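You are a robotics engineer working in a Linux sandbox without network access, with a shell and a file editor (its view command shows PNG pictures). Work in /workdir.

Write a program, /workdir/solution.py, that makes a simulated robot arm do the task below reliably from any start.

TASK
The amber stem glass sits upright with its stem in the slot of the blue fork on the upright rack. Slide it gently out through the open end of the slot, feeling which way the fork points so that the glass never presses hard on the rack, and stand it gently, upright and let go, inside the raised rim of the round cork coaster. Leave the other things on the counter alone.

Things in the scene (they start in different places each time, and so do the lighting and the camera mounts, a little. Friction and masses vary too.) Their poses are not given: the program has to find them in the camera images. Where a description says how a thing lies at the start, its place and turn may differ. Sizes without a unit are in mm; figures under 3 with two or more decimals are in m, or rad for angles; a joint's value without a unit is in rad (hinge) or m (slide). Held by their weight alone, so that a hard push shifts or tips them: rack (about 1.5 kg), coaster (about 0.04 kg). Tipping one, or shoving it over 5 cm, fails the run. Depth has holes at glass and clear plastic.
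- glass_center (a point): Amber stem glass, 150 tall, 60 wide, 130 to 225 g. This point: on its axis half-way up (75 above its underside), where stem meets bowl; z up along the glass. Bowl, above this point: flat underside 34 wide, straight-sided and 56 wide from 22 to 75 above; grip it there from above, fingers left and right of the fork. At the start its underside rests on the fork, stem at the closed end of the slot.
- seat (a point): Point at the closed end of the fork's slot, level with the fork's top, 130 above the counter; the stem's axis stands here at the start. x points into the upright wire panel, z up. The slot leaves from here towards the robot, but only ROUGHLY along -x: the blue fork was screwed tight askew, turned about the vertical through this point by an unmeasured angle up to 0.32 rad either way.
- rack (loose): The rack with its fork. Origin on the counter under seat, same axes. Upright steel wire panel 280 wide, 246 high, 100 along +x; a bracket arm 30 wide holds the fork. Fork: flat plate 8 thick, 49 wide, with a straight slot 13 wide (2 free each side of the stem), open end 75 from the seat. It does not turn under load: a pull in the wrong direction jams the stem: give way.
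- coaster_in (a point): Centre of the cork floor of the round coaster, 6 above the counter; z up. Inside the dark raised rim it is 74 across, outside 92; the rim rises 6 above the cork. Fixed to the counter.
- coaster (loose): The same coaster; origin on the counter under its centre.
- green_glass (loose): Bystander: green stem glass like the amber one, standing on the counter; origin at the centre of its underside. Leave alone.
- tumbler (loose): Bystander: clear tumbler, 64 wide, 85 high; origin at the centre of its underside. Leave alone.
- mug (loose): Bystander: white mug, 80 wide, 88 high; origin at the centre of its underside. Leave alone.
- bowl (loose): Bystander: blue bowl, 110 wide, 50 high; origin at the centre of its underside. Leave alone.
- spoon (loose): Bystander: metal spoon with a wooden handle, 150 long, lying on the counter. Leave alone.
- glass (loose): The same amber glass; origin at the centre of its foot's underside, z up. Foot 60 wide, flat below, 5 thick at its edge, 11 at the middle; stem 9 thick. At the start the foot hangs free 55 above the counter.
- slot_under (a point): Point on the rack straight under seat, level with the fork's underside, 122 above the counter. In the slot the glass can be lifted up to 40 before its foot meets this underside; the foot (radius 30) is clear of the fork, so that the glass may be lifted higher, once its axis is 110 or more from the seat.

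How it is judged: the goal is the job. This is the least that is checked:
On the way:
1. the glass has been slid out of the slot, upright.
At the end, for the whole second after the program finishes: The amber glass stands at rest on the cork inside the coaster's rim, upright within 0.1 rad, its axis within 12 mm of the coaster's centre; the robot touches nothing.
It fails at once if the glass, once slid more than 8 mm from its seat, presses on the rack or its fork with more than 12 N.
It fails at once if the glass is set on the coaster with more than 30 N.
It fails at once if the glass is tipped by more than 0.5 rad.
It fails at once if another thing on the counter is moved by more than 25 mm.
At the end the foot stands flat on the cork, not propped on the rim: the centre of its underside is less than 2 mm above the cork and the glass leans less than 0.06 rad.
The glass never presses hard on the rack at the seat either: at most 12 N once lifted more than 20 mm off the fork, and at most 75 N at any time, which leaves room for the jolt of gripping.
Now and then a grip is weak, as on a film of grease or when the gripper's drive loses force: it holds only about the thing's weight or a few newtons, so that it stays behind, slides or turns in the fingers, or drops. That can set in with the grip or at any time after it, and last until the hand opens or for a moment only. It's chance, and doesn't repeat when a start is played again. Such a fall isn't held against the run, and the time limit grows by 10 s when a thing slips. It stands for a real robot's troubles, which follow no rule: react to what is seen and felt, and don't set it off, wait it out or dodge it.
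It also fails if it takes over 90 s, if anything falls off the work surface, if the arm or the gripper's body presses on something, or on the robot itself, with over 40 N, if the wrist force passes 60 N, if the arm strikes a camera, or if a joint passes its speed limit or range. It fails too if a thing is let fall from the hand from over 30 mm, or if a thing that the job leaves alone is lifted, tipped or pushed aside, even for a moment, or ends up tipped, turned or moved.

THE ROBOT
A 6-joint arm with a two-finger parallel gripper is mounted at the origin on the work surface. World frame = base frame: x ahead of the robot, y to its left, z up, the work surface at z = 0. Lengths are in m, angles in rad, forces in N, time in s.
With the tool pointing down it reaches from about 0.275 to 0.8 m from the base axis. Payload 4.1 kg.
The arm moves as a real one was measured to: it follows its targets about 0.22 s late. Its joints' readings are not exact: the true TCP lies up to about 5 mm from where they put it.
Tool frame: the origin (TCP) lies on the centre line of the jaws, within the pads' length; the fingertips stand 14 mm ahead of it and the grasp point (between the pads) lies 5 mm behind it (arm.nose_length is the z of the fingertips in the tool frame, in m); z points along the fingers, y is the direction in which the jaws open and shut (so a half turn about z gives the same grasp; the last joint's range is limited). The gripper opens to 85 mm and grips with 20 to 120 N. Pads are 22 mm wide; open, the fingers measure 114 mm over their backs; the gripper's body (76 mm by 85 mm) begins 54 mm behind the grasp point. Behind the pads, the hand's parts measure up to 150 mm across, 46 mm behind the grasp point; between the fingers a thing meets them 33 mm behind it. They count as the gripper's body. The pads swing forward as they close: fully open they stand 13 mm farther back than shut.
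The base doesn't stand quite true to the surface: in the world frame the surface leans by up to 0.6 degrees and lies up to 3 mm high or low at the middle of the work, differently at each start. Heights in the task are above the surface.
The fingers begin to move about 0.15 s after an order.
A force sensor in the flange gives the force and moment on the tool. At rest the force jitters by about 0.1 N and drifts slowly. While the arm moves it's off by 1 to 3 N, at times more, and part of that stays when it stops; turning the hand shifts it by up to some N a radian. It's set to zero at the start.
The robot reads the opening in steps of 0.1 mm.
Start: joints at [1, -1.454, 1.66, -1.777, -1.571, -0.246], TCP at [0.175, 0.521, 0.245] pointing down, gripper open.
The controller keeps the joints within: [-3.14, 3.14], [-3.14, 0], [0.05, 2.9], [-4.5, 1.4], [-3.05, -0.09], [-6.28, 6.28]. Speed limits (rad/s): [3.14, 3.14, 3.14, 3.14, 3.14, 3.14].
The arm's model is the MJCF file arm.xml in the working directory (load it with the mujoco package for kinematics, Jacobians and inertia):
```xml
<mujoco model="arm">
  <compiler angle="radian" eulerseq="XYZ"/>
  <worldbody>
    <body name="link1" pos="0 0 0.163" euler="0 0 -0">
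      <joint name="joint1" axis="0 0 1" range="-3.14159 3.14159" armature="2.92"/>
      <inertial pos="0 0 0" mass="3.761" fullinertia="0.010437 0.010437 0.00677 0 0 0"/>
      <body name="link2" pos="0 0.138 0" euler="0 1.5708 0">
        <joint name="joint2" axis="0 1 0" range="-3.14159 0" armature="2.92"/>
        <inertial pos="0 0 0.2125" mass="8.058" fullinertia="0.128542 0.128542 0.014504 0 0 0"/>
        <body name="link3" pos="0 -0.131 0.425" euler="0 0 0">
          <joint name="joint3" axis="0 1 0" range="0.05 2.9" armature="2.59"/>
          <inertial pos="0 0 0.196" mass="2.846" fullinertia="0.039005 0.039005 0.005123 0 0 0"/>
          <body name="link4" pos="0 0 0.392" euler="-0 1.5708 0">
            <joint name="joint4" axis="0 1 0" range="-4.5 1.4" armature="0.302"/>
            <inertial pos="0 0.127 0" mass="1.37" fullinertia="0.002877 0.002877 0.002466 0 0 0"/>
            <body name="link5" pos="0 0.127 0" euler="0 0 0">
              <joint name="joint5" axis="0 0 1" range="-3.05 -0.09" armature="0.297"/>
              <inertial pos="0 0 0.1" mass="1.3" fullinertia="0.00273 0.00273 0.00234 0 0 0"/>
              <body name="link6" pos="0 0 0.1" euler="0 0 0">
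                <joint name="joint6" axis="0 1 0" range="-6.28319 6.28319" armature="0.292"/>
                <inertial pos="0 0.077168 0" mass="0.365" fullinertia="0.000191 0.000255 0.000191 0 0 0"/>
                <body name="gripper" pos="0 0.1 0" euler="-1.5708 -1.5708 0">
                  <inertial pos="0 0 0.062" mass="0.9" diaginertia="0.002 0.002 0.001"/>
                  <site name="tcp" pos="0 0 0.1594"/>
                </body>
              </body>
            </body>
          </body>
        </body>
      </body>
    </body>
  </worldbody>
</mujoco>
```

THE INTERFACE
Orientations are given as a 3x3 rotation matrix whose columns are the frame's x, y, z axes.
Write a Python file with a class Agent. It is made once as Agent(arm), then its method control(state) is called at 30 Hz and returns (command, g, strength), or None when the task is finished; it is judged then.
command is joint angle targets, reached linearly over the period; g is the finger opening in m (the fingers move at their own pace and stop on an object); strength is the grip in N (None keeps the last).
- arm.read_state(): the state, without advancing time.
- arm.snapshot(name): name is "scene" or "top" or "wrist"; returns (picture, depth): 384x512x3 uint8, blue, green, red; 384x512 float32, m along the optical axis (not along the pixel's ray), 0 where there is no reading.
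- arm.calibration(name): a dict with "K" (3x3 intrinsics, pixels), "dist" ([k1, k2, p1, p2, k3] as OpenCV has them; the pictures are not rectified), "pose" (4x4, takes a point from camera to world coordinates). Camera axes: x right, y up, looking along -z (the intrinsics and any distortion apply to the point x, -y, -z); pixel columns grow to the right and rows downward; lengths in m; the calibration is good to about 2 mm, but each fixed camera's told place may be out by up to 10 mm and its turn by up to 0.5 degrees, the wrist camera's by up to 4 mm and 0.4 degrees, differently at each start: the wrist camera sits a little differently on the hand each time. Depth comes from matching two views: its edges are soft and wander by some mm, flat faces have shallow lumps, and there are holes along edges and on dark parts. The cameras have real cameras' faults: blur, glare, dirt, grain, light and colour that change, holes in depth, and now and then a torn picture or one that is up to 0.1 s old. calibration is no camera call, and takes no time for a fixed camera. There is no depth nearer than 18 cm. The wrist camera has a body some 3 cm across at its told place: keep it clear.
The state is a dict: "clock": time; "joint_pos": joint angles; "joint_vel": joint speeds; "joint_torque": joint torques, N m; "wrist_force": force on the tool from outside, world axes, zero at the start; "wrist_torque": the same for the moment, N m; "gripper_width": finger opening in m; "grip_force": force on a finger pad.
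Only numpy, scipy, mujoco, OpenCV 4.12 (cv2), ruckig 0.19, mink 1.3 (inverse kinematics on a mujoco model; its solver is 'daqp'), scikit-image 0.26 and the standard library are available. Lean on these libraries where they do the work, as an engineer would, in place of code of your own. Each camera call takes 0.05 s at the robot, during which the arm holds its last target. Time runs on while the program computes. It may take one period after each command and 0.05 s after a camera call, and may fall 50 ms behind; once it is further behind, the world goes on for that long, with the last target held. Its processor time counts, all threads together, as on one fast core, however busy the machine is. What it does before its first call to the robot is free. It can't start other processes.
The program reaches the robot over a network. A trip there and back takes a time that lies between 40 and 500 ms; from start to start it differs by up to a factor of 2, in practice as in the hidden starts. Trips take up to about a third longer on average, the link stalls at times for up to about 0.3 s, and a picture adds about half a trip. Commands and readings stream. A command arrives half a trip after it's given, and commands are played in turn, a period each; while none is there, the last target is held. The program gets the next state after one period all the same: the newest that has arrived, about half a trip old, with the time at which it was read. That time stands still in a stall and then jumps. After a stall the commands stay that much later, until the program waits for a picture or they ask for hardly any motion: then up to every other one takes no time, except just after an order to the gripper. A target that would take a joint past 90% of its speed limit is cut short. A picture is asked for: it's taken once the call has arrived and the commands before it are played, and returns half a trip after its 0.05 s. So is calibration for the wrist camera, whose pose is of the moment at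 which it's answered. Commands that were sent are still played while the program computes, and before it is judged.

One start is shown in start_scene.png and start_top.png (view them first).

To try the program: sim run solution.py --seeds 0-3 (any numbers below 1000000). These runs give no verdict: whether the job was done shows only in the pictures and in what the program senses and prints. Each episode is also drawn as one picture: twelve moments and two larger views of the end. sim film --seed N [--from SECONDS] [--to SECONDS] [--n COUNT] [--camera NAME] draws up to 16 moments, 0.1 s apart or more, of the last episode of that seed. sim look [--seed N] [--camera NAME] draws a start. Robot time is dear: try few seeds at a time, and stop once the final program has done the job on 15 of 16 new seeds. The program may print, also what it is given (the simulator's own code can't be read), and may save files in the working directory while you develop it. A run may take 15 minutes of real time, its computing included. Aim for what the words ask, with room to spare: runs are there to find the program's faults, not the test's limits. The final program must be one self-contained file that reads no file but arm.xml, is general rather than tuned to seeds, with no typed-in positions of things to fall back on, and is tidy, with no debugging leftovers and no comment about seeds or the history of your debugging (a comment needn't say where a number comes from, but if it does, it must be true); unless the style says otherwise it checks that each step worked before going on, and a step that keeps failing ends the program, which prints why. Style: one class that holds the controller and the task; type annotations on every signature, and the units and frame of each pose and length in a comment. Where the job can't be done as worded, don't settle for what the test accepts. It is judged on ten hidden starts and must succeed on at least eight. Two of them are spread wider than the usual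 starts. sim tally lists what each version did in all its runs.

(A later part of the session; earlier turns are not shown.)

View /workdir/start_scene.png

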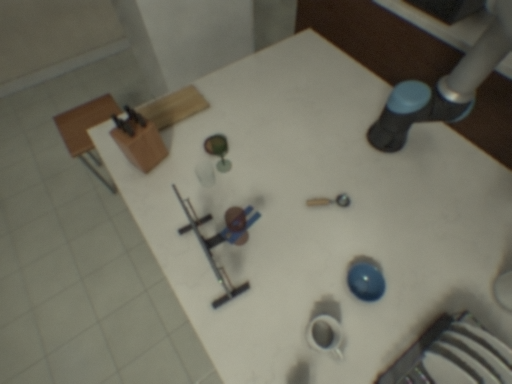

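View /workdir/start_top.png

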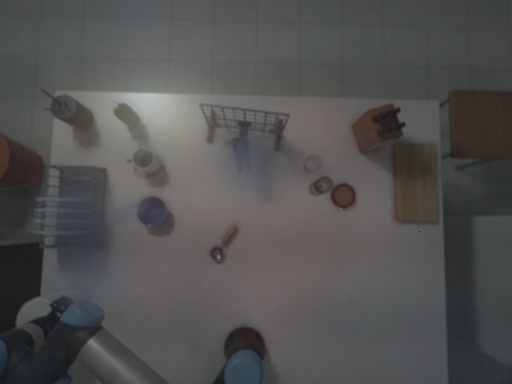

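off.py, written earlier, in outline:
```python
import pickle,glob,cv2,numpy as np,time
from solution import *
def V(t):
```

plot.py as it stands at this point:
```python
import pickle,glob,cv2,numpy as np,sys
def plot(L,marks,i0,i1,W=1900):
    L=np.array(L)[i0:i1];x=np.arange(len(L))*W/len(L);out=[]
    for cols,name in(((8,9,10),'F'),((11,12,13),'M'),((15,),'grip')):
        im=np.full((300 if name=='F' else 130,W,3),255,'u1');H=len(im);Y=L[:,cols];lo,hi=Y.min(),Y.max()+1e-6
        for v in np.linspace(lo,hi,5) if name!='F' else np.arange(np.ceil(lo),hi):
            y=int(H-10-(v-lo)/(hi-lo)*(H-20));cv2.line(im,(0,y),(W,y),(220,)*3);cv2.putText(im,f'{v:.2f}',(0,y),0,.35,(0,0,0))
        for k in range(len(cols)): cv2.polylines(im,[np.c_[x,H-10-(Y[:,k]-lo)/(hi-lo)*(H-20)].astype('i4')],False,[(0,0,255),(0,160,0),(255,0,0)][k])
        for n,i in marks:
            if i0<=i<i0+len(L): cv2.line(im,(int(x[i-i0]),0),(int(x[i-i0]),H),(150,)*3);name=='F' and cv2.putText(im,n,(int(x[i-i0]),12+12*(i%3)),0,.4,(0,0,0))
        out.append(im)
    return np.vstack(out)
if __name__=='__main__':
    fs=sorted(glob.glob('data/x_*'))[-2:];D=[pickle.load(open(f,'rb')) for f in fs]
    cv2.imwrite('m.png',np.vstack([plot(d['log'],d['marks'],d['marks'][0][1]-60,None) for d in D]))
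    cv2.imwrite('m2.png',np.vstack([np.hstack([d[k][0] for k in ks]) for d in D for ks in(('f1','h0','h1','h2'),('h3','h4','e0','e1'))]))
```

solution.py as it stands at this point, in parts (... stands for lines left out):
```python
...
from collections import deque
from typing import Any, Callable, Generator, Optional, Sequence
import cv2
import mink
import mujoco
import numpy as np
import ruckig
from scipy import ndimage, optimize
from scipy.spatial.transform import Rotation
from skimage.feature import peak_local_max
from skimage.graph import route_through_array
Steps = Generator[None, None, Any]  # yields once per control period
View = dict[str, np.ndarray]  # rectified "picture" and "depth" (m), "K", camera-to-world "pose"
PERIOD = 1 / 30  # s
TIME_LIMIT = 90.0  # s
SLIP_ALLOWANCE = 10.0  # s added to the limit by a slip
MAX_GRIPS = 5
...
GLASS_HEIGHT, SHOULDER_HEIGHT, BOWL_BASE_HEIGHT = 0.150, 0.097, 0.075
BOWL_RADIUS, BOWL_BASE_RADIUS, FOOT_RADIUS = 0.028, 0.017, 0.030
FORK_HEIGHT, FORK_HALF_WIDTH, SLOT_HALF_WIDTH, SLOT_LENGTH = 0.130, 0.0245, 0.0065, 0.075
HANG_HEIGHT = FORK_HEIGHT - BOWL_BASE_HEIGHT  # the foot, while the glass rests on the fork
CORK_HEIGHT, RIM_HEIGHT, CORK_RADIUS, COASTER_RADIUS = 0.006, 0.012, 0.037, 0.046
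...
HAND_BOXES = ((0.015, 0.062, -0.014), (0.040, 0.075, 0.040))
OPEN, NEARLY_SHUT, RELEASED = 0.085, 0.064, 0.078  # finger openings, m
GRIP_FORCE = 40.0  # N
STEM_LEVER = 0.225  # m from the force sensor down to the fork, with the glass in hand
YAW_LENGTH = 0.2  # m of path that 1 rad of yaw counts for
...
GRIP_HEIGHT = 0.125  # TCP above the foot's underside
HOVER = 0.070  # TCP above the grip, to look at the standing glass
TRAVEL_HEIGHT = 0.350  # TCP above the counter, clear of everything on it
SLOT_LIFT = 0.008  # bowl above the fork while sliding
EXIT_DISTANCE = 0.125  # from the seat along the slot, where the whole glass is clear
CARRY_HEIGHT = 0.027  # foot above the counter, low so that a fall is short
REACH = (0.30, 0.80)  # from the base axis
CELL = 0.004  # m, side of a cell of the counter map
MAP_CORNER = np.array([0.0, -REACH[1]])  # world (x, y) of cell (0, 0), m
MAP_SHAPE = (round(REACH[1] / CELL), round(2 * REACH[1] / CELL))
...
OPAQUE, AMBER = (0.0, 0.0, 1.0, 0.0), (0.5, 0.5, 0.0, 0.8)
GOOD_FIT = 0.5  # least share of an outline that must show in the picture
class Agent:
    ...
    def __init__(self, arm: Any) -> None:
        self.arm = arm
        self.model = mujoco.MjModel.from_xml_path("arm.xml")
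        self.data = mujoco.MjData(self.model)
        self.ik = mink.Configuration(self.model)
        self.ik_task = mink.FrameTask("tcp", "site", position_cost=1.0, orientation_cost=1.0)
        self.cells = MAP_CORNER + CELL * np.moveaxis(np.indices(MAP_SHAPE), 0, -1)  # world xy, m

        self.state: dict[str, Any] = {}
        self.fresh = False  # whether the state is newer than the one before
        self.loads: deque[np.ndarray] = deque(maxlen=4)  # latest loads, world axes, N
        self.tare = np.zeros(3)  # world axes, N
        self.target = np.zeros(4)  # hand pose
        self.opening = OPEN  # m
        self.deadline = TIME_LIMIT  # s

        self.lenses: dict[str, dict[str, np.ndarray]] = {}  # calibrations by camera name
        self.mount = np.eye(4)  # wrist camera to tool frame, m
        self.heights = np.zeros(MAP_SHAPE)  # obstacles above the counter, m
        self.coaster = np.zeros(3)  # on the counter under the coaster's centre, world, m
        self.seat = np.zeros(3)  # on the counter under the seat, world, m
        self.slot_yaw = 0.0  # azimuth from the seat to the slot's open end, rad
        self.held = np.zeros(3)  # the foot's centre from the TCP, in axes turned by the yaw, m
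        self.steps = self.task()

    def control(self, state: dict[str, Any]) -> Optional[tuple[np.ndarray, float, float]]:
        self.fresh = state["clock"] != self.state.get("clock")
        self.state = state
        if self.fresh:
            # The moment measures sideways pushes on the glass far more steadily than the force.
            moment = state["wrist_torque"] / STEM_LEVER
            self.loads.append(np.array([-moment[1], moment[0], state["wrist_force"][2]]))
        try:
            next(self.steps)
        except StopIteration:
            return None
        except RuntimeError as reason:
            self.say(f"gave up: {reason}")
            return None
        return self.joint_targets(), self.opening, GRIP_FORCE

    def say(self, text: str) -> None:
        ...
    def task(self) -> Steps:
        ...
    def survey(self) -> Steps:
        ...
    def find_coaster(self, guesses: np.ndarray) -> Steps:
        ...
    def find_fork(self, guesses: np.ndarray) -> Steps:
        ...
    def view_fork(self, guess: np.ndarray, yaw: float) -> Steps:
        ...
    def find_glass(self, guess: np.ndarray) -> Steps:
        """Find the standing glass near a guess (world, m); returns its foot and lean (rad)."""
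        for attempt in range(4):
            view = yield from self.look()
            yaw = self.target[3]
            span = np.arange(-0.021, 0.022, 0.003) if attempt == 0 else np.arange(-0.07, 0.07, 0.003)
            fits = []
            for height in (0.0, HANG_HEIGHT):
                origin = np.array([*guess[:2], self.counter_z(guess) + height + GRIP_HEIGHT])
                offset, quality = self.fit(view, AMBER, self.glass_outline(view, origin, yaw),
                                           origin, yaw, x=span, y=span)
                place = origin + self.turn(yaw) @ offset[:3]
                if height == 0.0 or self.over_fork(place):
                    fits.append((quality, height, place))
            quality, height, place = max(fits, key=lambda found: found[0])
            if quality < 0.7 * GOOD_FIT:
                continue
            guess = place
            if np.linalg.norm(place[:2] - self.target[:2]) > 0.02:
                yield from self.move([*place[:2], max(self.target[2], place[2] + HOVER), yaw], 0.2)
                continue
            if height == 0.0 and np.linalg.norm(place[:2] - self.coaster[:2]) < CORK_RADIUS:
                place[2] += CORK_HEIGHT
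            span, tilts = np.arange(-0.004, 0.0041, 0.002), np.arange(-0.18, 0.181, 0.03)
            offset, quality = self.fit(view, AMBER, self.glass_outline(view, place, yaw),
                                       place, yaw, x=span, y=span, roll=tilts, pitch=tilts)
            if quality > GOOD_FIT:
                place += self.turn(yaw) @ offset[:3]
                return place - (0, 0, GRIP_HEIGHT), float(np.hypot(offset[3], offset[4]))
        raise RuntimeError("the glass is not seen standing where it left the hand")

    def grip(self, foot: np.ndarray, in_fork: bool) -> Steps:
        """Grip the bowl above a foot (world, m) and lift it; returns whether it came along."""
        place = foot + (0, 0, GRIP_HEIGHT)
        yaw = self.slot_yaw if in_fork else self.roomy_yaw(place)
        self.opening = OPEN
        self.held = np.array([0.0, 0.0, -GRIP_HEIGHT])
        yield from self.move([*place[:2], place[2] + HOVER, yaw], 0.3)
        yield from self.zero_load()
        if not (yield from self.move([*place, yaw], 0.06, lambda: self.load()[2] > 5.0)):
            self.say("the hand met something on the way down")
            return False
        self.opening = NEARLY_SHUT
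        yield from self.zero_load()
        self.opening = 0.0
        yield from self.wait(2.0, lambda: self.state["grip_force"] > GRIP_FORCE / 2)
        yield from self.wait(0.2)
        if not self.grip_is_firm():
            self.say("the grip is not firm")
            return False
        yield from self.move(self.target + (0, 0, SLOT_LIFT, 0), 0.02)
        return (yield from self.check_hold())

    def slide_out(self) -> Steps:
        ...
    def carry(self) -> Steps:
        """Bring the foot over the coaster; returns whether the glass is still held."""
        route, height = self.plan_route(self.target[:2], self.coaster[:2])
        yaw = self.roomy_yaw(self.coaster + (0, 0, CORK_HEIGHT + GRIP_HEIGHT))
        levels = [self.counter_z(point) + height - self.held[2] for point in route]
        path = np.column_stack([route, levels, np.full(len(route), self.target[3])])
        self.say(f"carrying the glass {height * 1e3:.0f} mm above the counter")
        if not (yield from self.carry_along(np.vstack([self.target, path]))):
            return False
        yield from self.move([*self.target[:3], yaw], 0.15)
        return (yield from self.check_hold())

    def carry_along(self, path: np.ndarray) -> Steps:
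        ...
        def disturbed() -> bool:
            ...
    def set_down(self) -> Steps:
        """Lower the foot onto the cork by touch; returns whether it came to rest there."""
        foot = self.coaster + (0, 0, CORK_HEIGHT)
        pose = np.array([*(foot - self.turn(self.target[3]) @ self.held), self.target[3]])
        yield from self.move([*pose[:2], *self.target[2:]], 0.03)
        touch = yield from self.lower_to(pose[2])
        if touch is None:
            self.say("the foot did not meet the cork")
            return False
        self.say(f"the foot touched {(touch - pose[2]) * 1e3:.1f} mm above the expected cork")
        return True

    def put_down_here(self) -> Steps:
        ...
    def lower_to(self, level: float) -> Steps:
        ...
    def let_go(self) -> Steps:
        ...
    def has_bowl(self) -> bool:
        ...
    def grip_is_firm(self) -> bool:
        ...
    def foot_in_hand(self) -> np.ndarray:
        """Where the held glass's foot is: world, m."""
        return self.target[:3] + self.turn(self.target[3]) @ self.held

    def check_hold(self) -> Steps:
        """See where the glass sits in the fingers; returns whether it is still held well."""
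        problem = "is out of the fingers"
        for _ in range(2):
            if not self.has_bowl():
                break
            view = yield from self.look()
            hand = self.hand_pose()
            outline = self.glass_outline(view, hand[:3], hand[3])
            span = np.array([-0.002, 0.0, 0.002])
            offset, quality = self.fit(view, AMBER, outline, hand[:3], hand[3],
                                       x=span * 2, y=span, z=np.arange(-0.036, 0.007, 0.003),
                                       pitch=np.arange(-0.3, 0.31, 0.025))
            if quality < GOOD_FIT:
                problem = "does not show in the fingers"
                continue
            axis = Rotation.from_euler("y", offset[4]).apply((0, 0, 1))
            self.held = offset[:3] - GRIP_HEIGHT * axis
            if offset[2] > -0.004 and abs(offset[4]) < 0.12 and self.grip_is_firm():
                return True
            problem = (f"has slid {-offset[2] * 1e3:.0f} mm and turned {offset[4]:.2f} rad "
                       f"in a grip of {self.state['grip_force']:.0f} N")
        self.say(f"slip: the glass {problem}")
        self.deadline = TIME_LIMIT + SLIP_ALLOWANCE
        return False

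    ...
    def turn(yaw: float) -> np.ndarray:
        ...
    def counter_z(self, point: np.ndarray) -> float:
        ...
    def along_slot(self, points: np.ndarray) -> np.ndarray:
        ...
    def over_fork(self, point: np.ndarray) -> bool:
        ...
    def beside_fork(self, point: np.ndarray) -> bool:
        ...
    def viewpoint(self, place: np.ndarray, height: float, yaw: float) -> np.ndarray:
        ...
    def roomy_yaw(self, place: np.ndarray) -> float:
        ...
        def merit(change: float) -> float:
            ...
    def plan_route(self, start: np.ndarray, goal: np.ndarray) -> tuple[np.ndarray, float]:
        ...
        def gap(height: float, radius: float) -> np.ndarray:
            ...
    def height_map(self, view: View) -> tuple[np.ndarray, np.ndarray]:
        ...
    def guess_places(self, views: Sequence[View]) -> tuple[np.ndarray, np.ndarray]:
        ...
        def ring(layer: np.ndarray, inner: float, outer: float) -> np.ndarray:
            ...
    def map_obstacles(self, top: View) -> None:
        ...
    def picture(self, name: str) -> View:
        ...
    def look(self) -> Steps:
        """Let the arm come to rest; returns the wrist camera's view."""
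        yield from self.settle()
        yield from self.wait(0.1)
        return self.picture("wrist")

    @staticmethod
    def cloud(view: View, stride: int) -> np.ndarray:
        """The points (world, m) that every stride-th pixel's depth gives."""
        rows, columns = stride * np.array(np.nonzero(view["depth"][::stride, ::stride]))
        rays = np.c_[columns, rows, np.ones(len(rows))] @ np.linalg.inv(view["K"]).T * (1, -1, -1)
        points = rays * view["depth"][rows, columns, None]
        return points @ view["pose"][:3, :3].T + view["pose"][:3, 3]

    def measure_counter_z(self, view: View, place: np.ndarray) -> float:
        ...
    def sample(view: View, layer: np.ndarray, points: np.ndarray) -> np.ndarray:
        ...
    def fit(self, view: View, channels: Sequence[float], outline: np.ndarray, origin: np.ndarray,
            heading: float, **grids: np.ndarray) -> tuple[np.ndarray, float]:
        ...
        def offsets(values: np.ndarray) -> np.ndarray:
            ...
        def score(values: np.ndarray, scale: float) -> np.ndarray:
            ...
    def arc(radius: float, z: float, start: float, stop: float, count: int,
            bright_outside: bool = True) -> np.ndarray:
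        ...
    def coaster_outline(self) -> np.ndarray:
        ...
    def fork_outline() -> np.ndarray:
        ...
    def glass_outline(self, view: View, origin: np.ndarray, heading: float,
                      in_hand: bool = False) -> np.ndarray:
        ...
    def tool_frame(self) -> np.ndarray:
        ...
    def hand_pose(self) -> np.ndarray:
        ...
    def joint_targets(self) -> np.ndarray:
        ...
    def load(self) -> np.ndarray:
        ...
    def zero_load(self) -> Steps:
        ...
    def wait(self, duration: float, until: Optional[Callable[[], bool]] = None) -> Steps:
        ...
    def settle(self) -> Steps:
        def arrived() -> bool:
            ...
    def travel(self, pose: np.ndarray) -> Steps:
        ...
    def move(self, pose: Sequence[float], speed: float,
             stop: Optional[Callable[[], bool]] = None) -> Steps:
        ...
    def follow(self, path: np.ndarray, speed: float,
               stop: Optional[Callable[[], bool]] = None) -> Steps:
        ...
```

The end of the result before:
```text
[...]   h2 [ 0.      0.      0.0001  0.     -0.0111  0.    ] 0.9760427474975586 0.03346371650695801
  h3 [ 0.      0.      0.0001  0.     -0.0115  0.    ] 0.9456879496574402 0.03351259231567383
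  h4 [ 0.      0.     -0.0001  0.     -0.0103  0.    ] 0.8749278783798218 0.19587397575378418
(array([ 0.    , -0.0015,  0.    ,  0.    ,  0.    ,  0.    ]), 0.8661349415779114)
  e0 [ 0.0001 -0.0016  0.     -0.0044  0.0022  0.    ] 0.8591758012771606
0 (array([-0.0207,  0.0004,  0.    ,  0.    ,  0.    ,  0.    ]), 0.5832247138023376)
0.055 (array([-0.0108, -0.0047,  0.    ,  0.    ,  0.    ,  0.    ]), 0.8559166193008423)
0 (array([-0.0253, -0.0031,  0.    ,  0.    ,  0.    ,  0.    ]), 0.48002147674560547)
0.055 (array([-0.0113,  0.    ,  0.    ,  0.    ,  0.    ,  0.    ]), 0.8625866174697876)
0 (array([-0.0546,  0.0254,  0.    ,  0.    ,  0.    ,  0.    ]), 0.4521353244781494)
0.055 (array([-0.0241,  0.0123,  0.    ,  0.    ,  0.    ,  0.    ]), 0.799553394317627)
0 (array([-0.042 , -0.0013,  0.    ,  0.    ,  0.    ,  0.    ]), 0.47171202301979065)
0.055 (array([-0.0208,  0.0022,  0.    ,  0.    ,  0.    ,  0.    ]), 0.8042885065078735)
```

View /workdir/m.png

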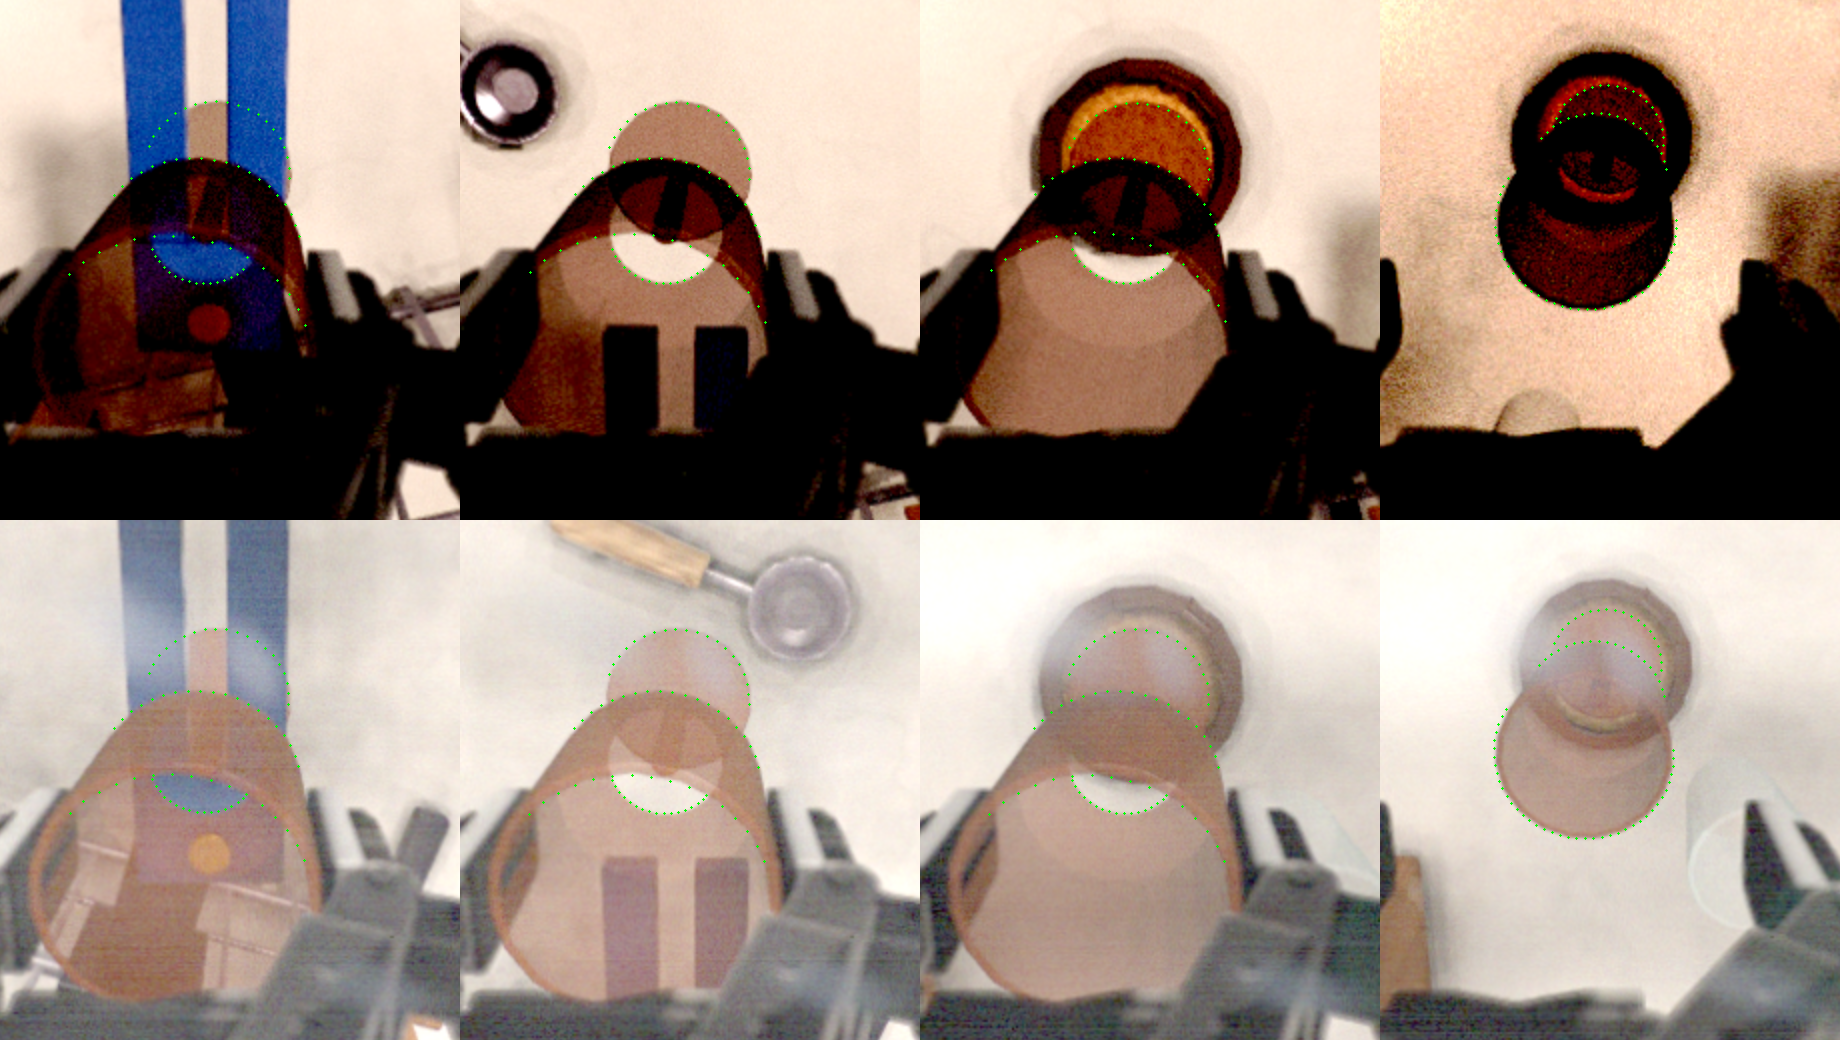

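```bash
cd /workdir; cat > edlib.py <<'E'
class Ed:
    def __init__(e): e.s=open('solution.py').read()
    def R(e,a,b):
        assert e.s.count(a)==1,(e.s.count(a),a)
        e.s=e.s.replace(a,b)
    def B(e,a,z,b):
        i=e.s.index(a);j=e.s.index(z,i);e.s=e.s[:i]+b+e.s[j:]
    def W(e): open('solution.py','w').write(e.s)
E
cat > ed.py <<'E'
from edlib import Ed
e=Ed()
e.B('        self.held = np.zeros(3)','        self.steps','''        # The glass in the hand: its grip point from the TCP in axes turned by the hand's yaw
        # (m) and its pitch (rad), as first gripped and as last seen.
        self.gripped, self.held = np.zeros(4), np.zeros(4)
''')
e.R('''        for attempt in range(4):
            view = yield from self.look()
            yaw = self.target[3]
            span = np.arange(-0.021, 0.022, 0.003) if attempt == 0 else np.arange(-0.07, 0.07, 0.003)
''','''        for _ in range(4):
            view = yield from self.look()
            yaw = self.target[3]
            span = np.arange(-0.08, 0.08, 0.002)
''')
e.R('self.held = np.array([0.0, 0.0, -GRIP_HEIGHT])','self.held = np.zeros(4)')
e.B('        yield from self.wait(0.2)\n        if not self.grip_is_firm','        yield from self.move(self.target + (0, 0, SLOT_LIFT','''        yield from self.wait(0.1)
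        span = np.arange(-0.004, 0.0041, 0.002)
        for _ in range(2):
            offset = yield from self.fit_in_hand(np.zeros(3), x=2 * span, y=span,
                                                 pitch=np.arange(-0.24, 0.241, 0.015))
            if offset is not None and self.grip_is_firm():
                break
        else:
            self.say("the fingers have no firm grip on the bowl")
            return False
        self.gripped = self.held = offset
''')
e.R('height - self.held[2] for','height + GRIP_HEIGHT - self.held[2] for')
e.R('''        foot = self.coaster + (0, 0, CORK_HEIGHT)
        pose = np.array([*(foot - self.turn(self.target[3]) @ self.held), self.target[3]])
''','''        foot = self.coaster + (0, 0, CORK_HEIGHT + FOOT_RADIUS * abs(np.sin(self.held[3])))
        pose = self.target + (*(foot - self.foot_in_hand()), 0)
''')
e.B('        return self.target[:3] + self.turn(self.target[3]) @ self.held','        self.say(f"slip','''        axis = np.array([np.sin(self.held[3]), 0.0, np.cos(self.held[3])])
        return self.target[:3] + self.turn(self.target[3]) @ (self.held[:3] - GRIP_HEIGHT * axis)

    def fit_in_hand(self, guess: np.ndarray, **grids: np.ndarray) -> Steps:
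        """Look at the held glass; returns its place in the form of self.held, or None."""
        view = yield from self.look()
        hand = self.hand_pose()
        origin = hand[:3] + self.turn(hand[3]) @ guess
        outline = self.glass_outline(view, origin, hand[3], in_hand=True)
        offset, quality = self.fit(view, AMBER, outline, origin, hand[3], **grids)
        return np.array([*(guess + offset[:3]), offset[4]]) if quality > 0.8 * GOOD_FIT else None

    def check_hold(self) -> Steps:
        """See where the glass sits in the fingers; returns whether it is still held well."""
        problem = "is out of the fingers"
        for _ in range(2):
            if not self.has_bowl():
                break
            seen = yield from self.fit_in_hand(self.gripped[:3], z=np.arange(-0.036, 0.005, 0.002),
                                               pitch=np.arange(-0.4, 0.41, 0.01))
            if seen is None:
                problem = "does not show in the fingers"
                continue
            self.held = seen
            rise, turned = (seen - self.gripped)[2:]
            if rise > -0.004 and abs(turned) < 0.08 and self.grip_is_firm():
                return True
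            problem = (f"has slid {-rise * 1e3:.0f} mm and turned {turned:.2f} rad "
                       f"in a grip of {self.state['grip_force']:.0f} N")
''')
e.W()
E
python ed.py
cat > dbg_tail.py <<'E'

import pickle, time as _t
Base=Agent
class Agent(Base):
    def __init__(s,arm):
        s.D={'log':[],'marks':[],'fits':[]}; super().__init__(arm)
    def say(s,t): s.D['marks'].append((t[:14],len(s.D['log']))); super().say(t)
    def fit(s,view,ch,ol,o,h,**g):
        r=super().fit(view,ch,ol,o,h,**g); print('        fit %.1f'%s.state['clock'],len(ol),list(g),r[0].round(4),round(r[1],2))
        s.D['fits'].append((dict(view,picture=view['picture'].astype('u1')),ol,o.copy(),h,r)); return r
    def guess_places(s,v): s.D['fixed']=[dict(x,pose=x['pose'].copy()) for x in v]; return super().guess_places(v)
    def plan_route(s,a,b):
        r=super().plan_route(a,b); s.D['route']=r; s.D['heights']=s.heights; return r
    def control(s,st):
        r=super().control(st)
        s.D['log'].append([st['clock'],*s.target,*s.hand_pose()[:3],*s.load(),*st['wrist_torque'],st['gripper_width'],st['grip_force']])
        if r is None:
            n=f'data/d_{int(_t.time()*1000)}.pkl'; print(n); s.D['self']={k:getattr(s,k) for k in('seat','coaster','slot_yaw','mount')}; pickle.dump(s.D,open(n,'wb'))
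        return r
E
cat > rep.py <<'E'
import sys
from off import *
from plot import plot
fs=sys.argv[1:];D=[pickle.load(open(f,'rb')) for f in fs]
cv2.imwrite('m.png',np.vstack([plot(d['log'],d['marks'],d['marks'][0][1]+60,None)[:300] for d in D]))
M=[]
for d in D:
    h=cv2.applyColorMap(np.clip(np.sqrt(d.get('heights',np.zeros(MAP_SHAPE)).clip(0)/.25)*255,0,255).astype('u1'),cv2.COLORMAP_TURBO)
    h=cv2.resize(h,None,fx=2,fy=2,interpolation=0)
    if 'route' in d: cv2.polylines(h,[((d['route'][0]-MAP_CORNER)/CELL*2)[:,::-1].astype('i4')],False,(255,255,255))
    M.append(h[::-1,::-1])
if len(M)%2: M.append(0*M[0])
cv2.imwrite('m2.png',np.vstack([np.hstack(M[i:i+2]) for i in range(0,len(M),2)]))
E
cat solution.py dbg_tail.py > dbg.py; sim run dbg.py --seeds 7-10; python rep.py $(ls data/d_* | tail -4)
```

View /workdir/m.png

View /workdir/m2.png

```text
seed 7: ran (42.95 s, 1.39 s of it while the program computed)
  peaks (forces smoothed over 0.04 s; joint_speed as a share of its limit): {'wrist_N': 6.35, 'joint_speed': 0.55}
  printed:
            fit 6.0 80 ['x', 'y'] [ 0.002 -0.005  0.     0.     0.     0.   ] 0.99
            fit 9.7 48 ['x', 'y'] [ 0.0278 -0.0079  0.      0.      0.      0.    ] 1.0
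            fit 10.9 48 ['x', 'y'] [0. 0. 0. 0. 0. 0.] 1.0
            fit 10.9 84 ['x', 'y', 'yaw'] [-0.     -0.0005  0.      0.      0.     -0.1472] 1.0
            fit 14.4 48 ['x', 'y'] [0.0021 0.0005 0.     0.     0.     0.    ] 1.0
            fit 14.4 84 ['x', 'y', 'yaw'] [-0.0006 -0.0005  0.      0.      0.     -0.1501] 1.0
            fit 14.4 80 ['x', 'y'] [-0.0003 -0.0012  0.      0.      0.      0.    ] 1.0
     14.4 s  coaster at [ 0.499 -0.165 -0.003], seat at [ 0.571  0.065 -0.002], slot towards 3.105 rad
            fit 18.8 72 ['x', 'y', 'pitch'] [0.     0.0008 0.     0.     0.006  0.    ] 0.73
            fit 20.0 72 ['z', 'pitch'] [0.     0.     0.0004 0.     0.0032 0.    ] 0.79
            fit 23.6 72 ['z', 'pitch'] [0.     0.     0.0005 0.     0.0025 0.    ] 0.95
     25.6 s  stem is out of the slot; it pressed with at most 0.2 N and steered by 0.000 rad
     26.6 s  carrying the glass 27 mm above the counter
            fit 34.5 72 ['z', 'pitch'] [0.     0.     0.0004 0.     0.0033 0.    ] 0.99
     39.1 s  the foot touched 0.2 mm above the expected cork
            fit 41.3 80 ['x', 'y'] [-0.0007 -0.0001  0.      0.      0.      0.    ] 1.0
            fit 41.3 80 ['x', 'y'] [ 0.0286 -0.0072  0.      0.      0.      0.    ] 0.58
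            fit 41.3 80 ['x', 'y', 'roll', 'pitch'] [ 0.0021 -0.0002  0.     -0.0092  0.0129  0.    ] 1.0
     41.3 s  glass stands 1.4 mm from the coaster's centre, leaning 0.016 rad
     41.3 s  done
    data/d_1799217084343.pkl
seed 8: ran (44.95 s, 1.27 s of it while the program computed)
  peaks (forces smoothed over 0.04 s; joint_speed as a share of its limit): {'wrist_N': 5.71, 'joint_speed': 0.54}
  printed:
            fit 6.5 80 ['x', 'y'] [-0.006   0.0006  0.      0.      0.      0.    ] 0.97
            fit 10.4 48 ['x', 'y'] [-0.0511 -0.0116  0.      0.      0.      0.    ] 0.44
            fit 10.7 48 ['x', 'y'] [-0.0511 -0.0116  0.      0.      0.      0.    ] 0.44
            fit 11.0 48 ['x', 'y'] [-0.051  -0.0117  0.      0.      0.      0.    ] 0.44
            fit 12.7 48 ['x', 'y'] [0.0137 0.0115 0.     0.     0.     0.    ] 1.0
            fit 12.7 84 ['x', 'y', 'yaw'] [0.0003 0.0002 0.     0.     0.     0.1392] 1.0
            fit 16.1 48 ['x', 'y'] [0.0027 0.0022 0.     0.     0.     0.    ] 1.0
            fit 16.1 84 ['x', 'y', 'yaw'] [ 0.0002 -0.0005  0.      0.      0.      0.1396] 1.0
            fit 16.1 80 ['x', 'y'] [-0.0012 -0.0026  0.      0.      0.      0.    ] 1.0
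     16.1 s  coaster at [ 0.56  -0.3   -0.003], seat at [ 0.544  0.118 -0.003], slot towards 3.495 rad
            fit 20.7 72 ['x', 'y', 'pitch'] [ 0.0001  0.0016  0.      0.     -0.0048  0.    ] 0.75
            fit 21.9 72 ['z', 'pitch'] [ 0.      0.     -0.0002  0.     -0.0067  0.    ] 0.8
            fit 25.5 72 ['z', 'pitch'] [ 0.      0.     -0.0003  0.     -0.008   0.    ] 0.95
     27.6 s  stem is out of the slot; it pressed with at most 0.1 N and steered by 0.000 rad
     28.6 s  carrying the glass 27 mm above the counter
            fit 36.2 72 ['z', 'pitch'] [ 0.      0.     -0.0003  0.     -0.0061  0.    ] 0.97
     41.1 s  the foot touched -0.2 mm above the expected cork
            fit 43.2 80 ['x', 'y'] [-0.002  -0.0004  0.      0.      0.      0.    ] 1.0
            fit 43.2 80 ['x', 'y'] [ 0.0274 -0.007   0.      0.      0.      0.    ] 0.5
            fit 43.2 80 ['x', 'y', 'roll', 'pitch'] [ 0.0019  0.0001  0.     -0.0047  0.005   0.    ] 1.0
     43.2 s  glass stands 0.3 mm from the coaster's centre, leaning 0.007 rad
     43.2 s  done
    data/d_1799217091660.pkl
seed 9: ran (40.13 s, 0.96 s of it while the program computed)
  peaks (forces smoothed over 0.04 s; joint_speed as a share of its limit): {'wrist_N': 7.48, 'joint_speed': 0.55}
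  printed:
            fit 6.0 80 ['x', 'y'] [-0.0017 -0.0124  0.      0.      0.      0.    ] 0.99
            fit 9.5 48 ['x', 'y'] [-0.0501 -0.0114  0.      0.      0.      0.    ] 0.51
            fit 11.1 48 ['x', 'y'] [-0.0072 -0.0007  0.      0.      0.      0.    ] 1.0
            fit 11.1 84 ['x', 'y', 'yaw'] [1.000e-04 4.000e-04 0.000e+00 0.000e+00 0.000e+00 1.007e-01] 1.0
            fit 14.5 48 ['x', 'y'] [-0.      0.0062  0.      0.      0.      0.    ] 1.0
            fit 14.5 84 ['x', 'y', 'yaw'] [0.0008 0.0003 0.     0.     0.     0.0907] 1.0
            fit 14.5 80 ['x', 'y'] [0.0079 0.0066 0.     0.     0.     0.    ] 1.0
     14.5 s  coaster at [ 0.527 -0.161 -0.001], seat at [ 0.584 -0.014 -0.002], slot towards 3.215 rad
            fit 19.0 72 ['x', 'y', 'pitch'] [-0.      0.0008  0.      0.     -0.0128  0.    ] 0.76
            fit 20.3 72 ['z', 'pitch'] [ 0.      0.     -0.0003  0.     -0.0164  0.    ] 0.83
            fit 24.2 72 ['z', 'pitch'] [ 0.      0.     -0.0002  0.     -0.0143  0.    ] 0.98
     26.1 s  stem is out of the slot; it pressed with at most 0.2 N and steered by 0.000 rad
     27.1 s  carrying the glass 27 mm above the counter
            fit 31.3 72 ['z', 'pitch'] [ 0.      0.      0.      0.     -0.0135  0.    ] 0.99
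     36.1 s  the foot touched -0.0 mm above the expected cork
            fit 38.5 80 ['x', 'y'] [-0.0024  0.0001  0.      0.      0.      0.    ] 1.0
            fit 38.5 80 ['x', 'y'] [ 0.0266 -0.0059  0.      0.      0.      0.    ] 0.59
            fit 38.5 80 ['x', 'y', 'roll', 'pitch'] [ 0.0015 -0.0001  0.      0.0016 -0.0002  0.    ] 1.0
     38.5 s  glass stands 0.9 mm from the coaster's centre, leaning 0.002 rad
     38.5 s  done
    data/d_1799217084406.pkl
seed 10: ran (42.49 s, 1.11 s of it while the program computed)
  peaks (forces smoothed over 0.04 s; joint_speed as a share of its limit): {'wrist_N': 5.44, 'joint_speed': 0.55}
  printed:
            fit 6.2 80 ['x', 'y'] [-0.0019 -0.0045  0.      0.      0.      0.    ] 1.0
            fit 10.2 48 ['x', 'y'] [0.017  0.0023 0.     0.     0.     0.    ] 1.0
            fit 10.2 84 ['x', 'y', 'yaw'] [ 0.0008 -0.0007  0.      0.      0.      0.0164] 1.0
            fit 13.6 48 ['x', 'y'] [ 0.0058 -0.0019  0.      0.      0.      0.    ] 1.0
            fit 13.6 84 ['x', 'y', 'yaw'] [ 0.001  -0.      0.      0.      0.      0.0174] 1.0
            fit 13.6 80 ['x', 'y'] [-0.0024  0.002   0.      0.      0.      0.    ] 1.0
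     13.6 s  coaster at [ 0.5   -0.275 -0.004], seat at [ 0.713  0.093 -0.006], slot towards 3.288 rad
            fit 17.9 72 ['x', 'y', 'pitch'] [-0.0003  0.0004  0.      0.     -0.0123  0.    ] 0.77
            fit 19.1 72 ['z', 'pitch'] [ 0.      0.      0.0002  0.     -0.0114  0.    ] 0.83
            fit 22.7 72 ['z', 'pitch'] [ 0.      0.      0.0003  0.     -0.0105  0.    ] 0.98
     24.7 s  stem is out of the slot; it pressed with at most 0.2 N and steered by 0.000 rad
     25.7 s  carrying the glass 27 mm above the counter
            fit 34.4 72 ['z', 'pitch'] [ 0.      0.      0.0004  0.     -0.0105  0.    ] 0.98
     38.9 s  the foot touched 0.1 mm above the expected cork
            fit 40.9 80 ['x', 'y'] [-0.0029  0.0002  0.      0.      0.      0.    ] 1.0
            fit 40.9 80 ['x', 'y'] [0.0231 0.0023 0.     0.     0.     0.    ] 0.48
            fit 40.9 80 ['x', 'y', 'roll', 'pitch'] [ 0.0018 -0.0005  0.      0.0035 -0.0016  0.    ] 1.0
     40.9 s  glass stands 1.1 mm from the coaster's centre, leaning 0.004 rad
     40.9 s  done
    data/d_1799217089390.pkl
seed 7 drawn, picture: /workdir/pics/film_11_7.png
seed 8 drawn, picture: /workdir/pics/film_11_8.png
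seed 9 drawn, picture: /workdir/pics/film_11_9.png
seed 10 drawn, picture: /workdir/pics/film_11_10.png
4 run
```

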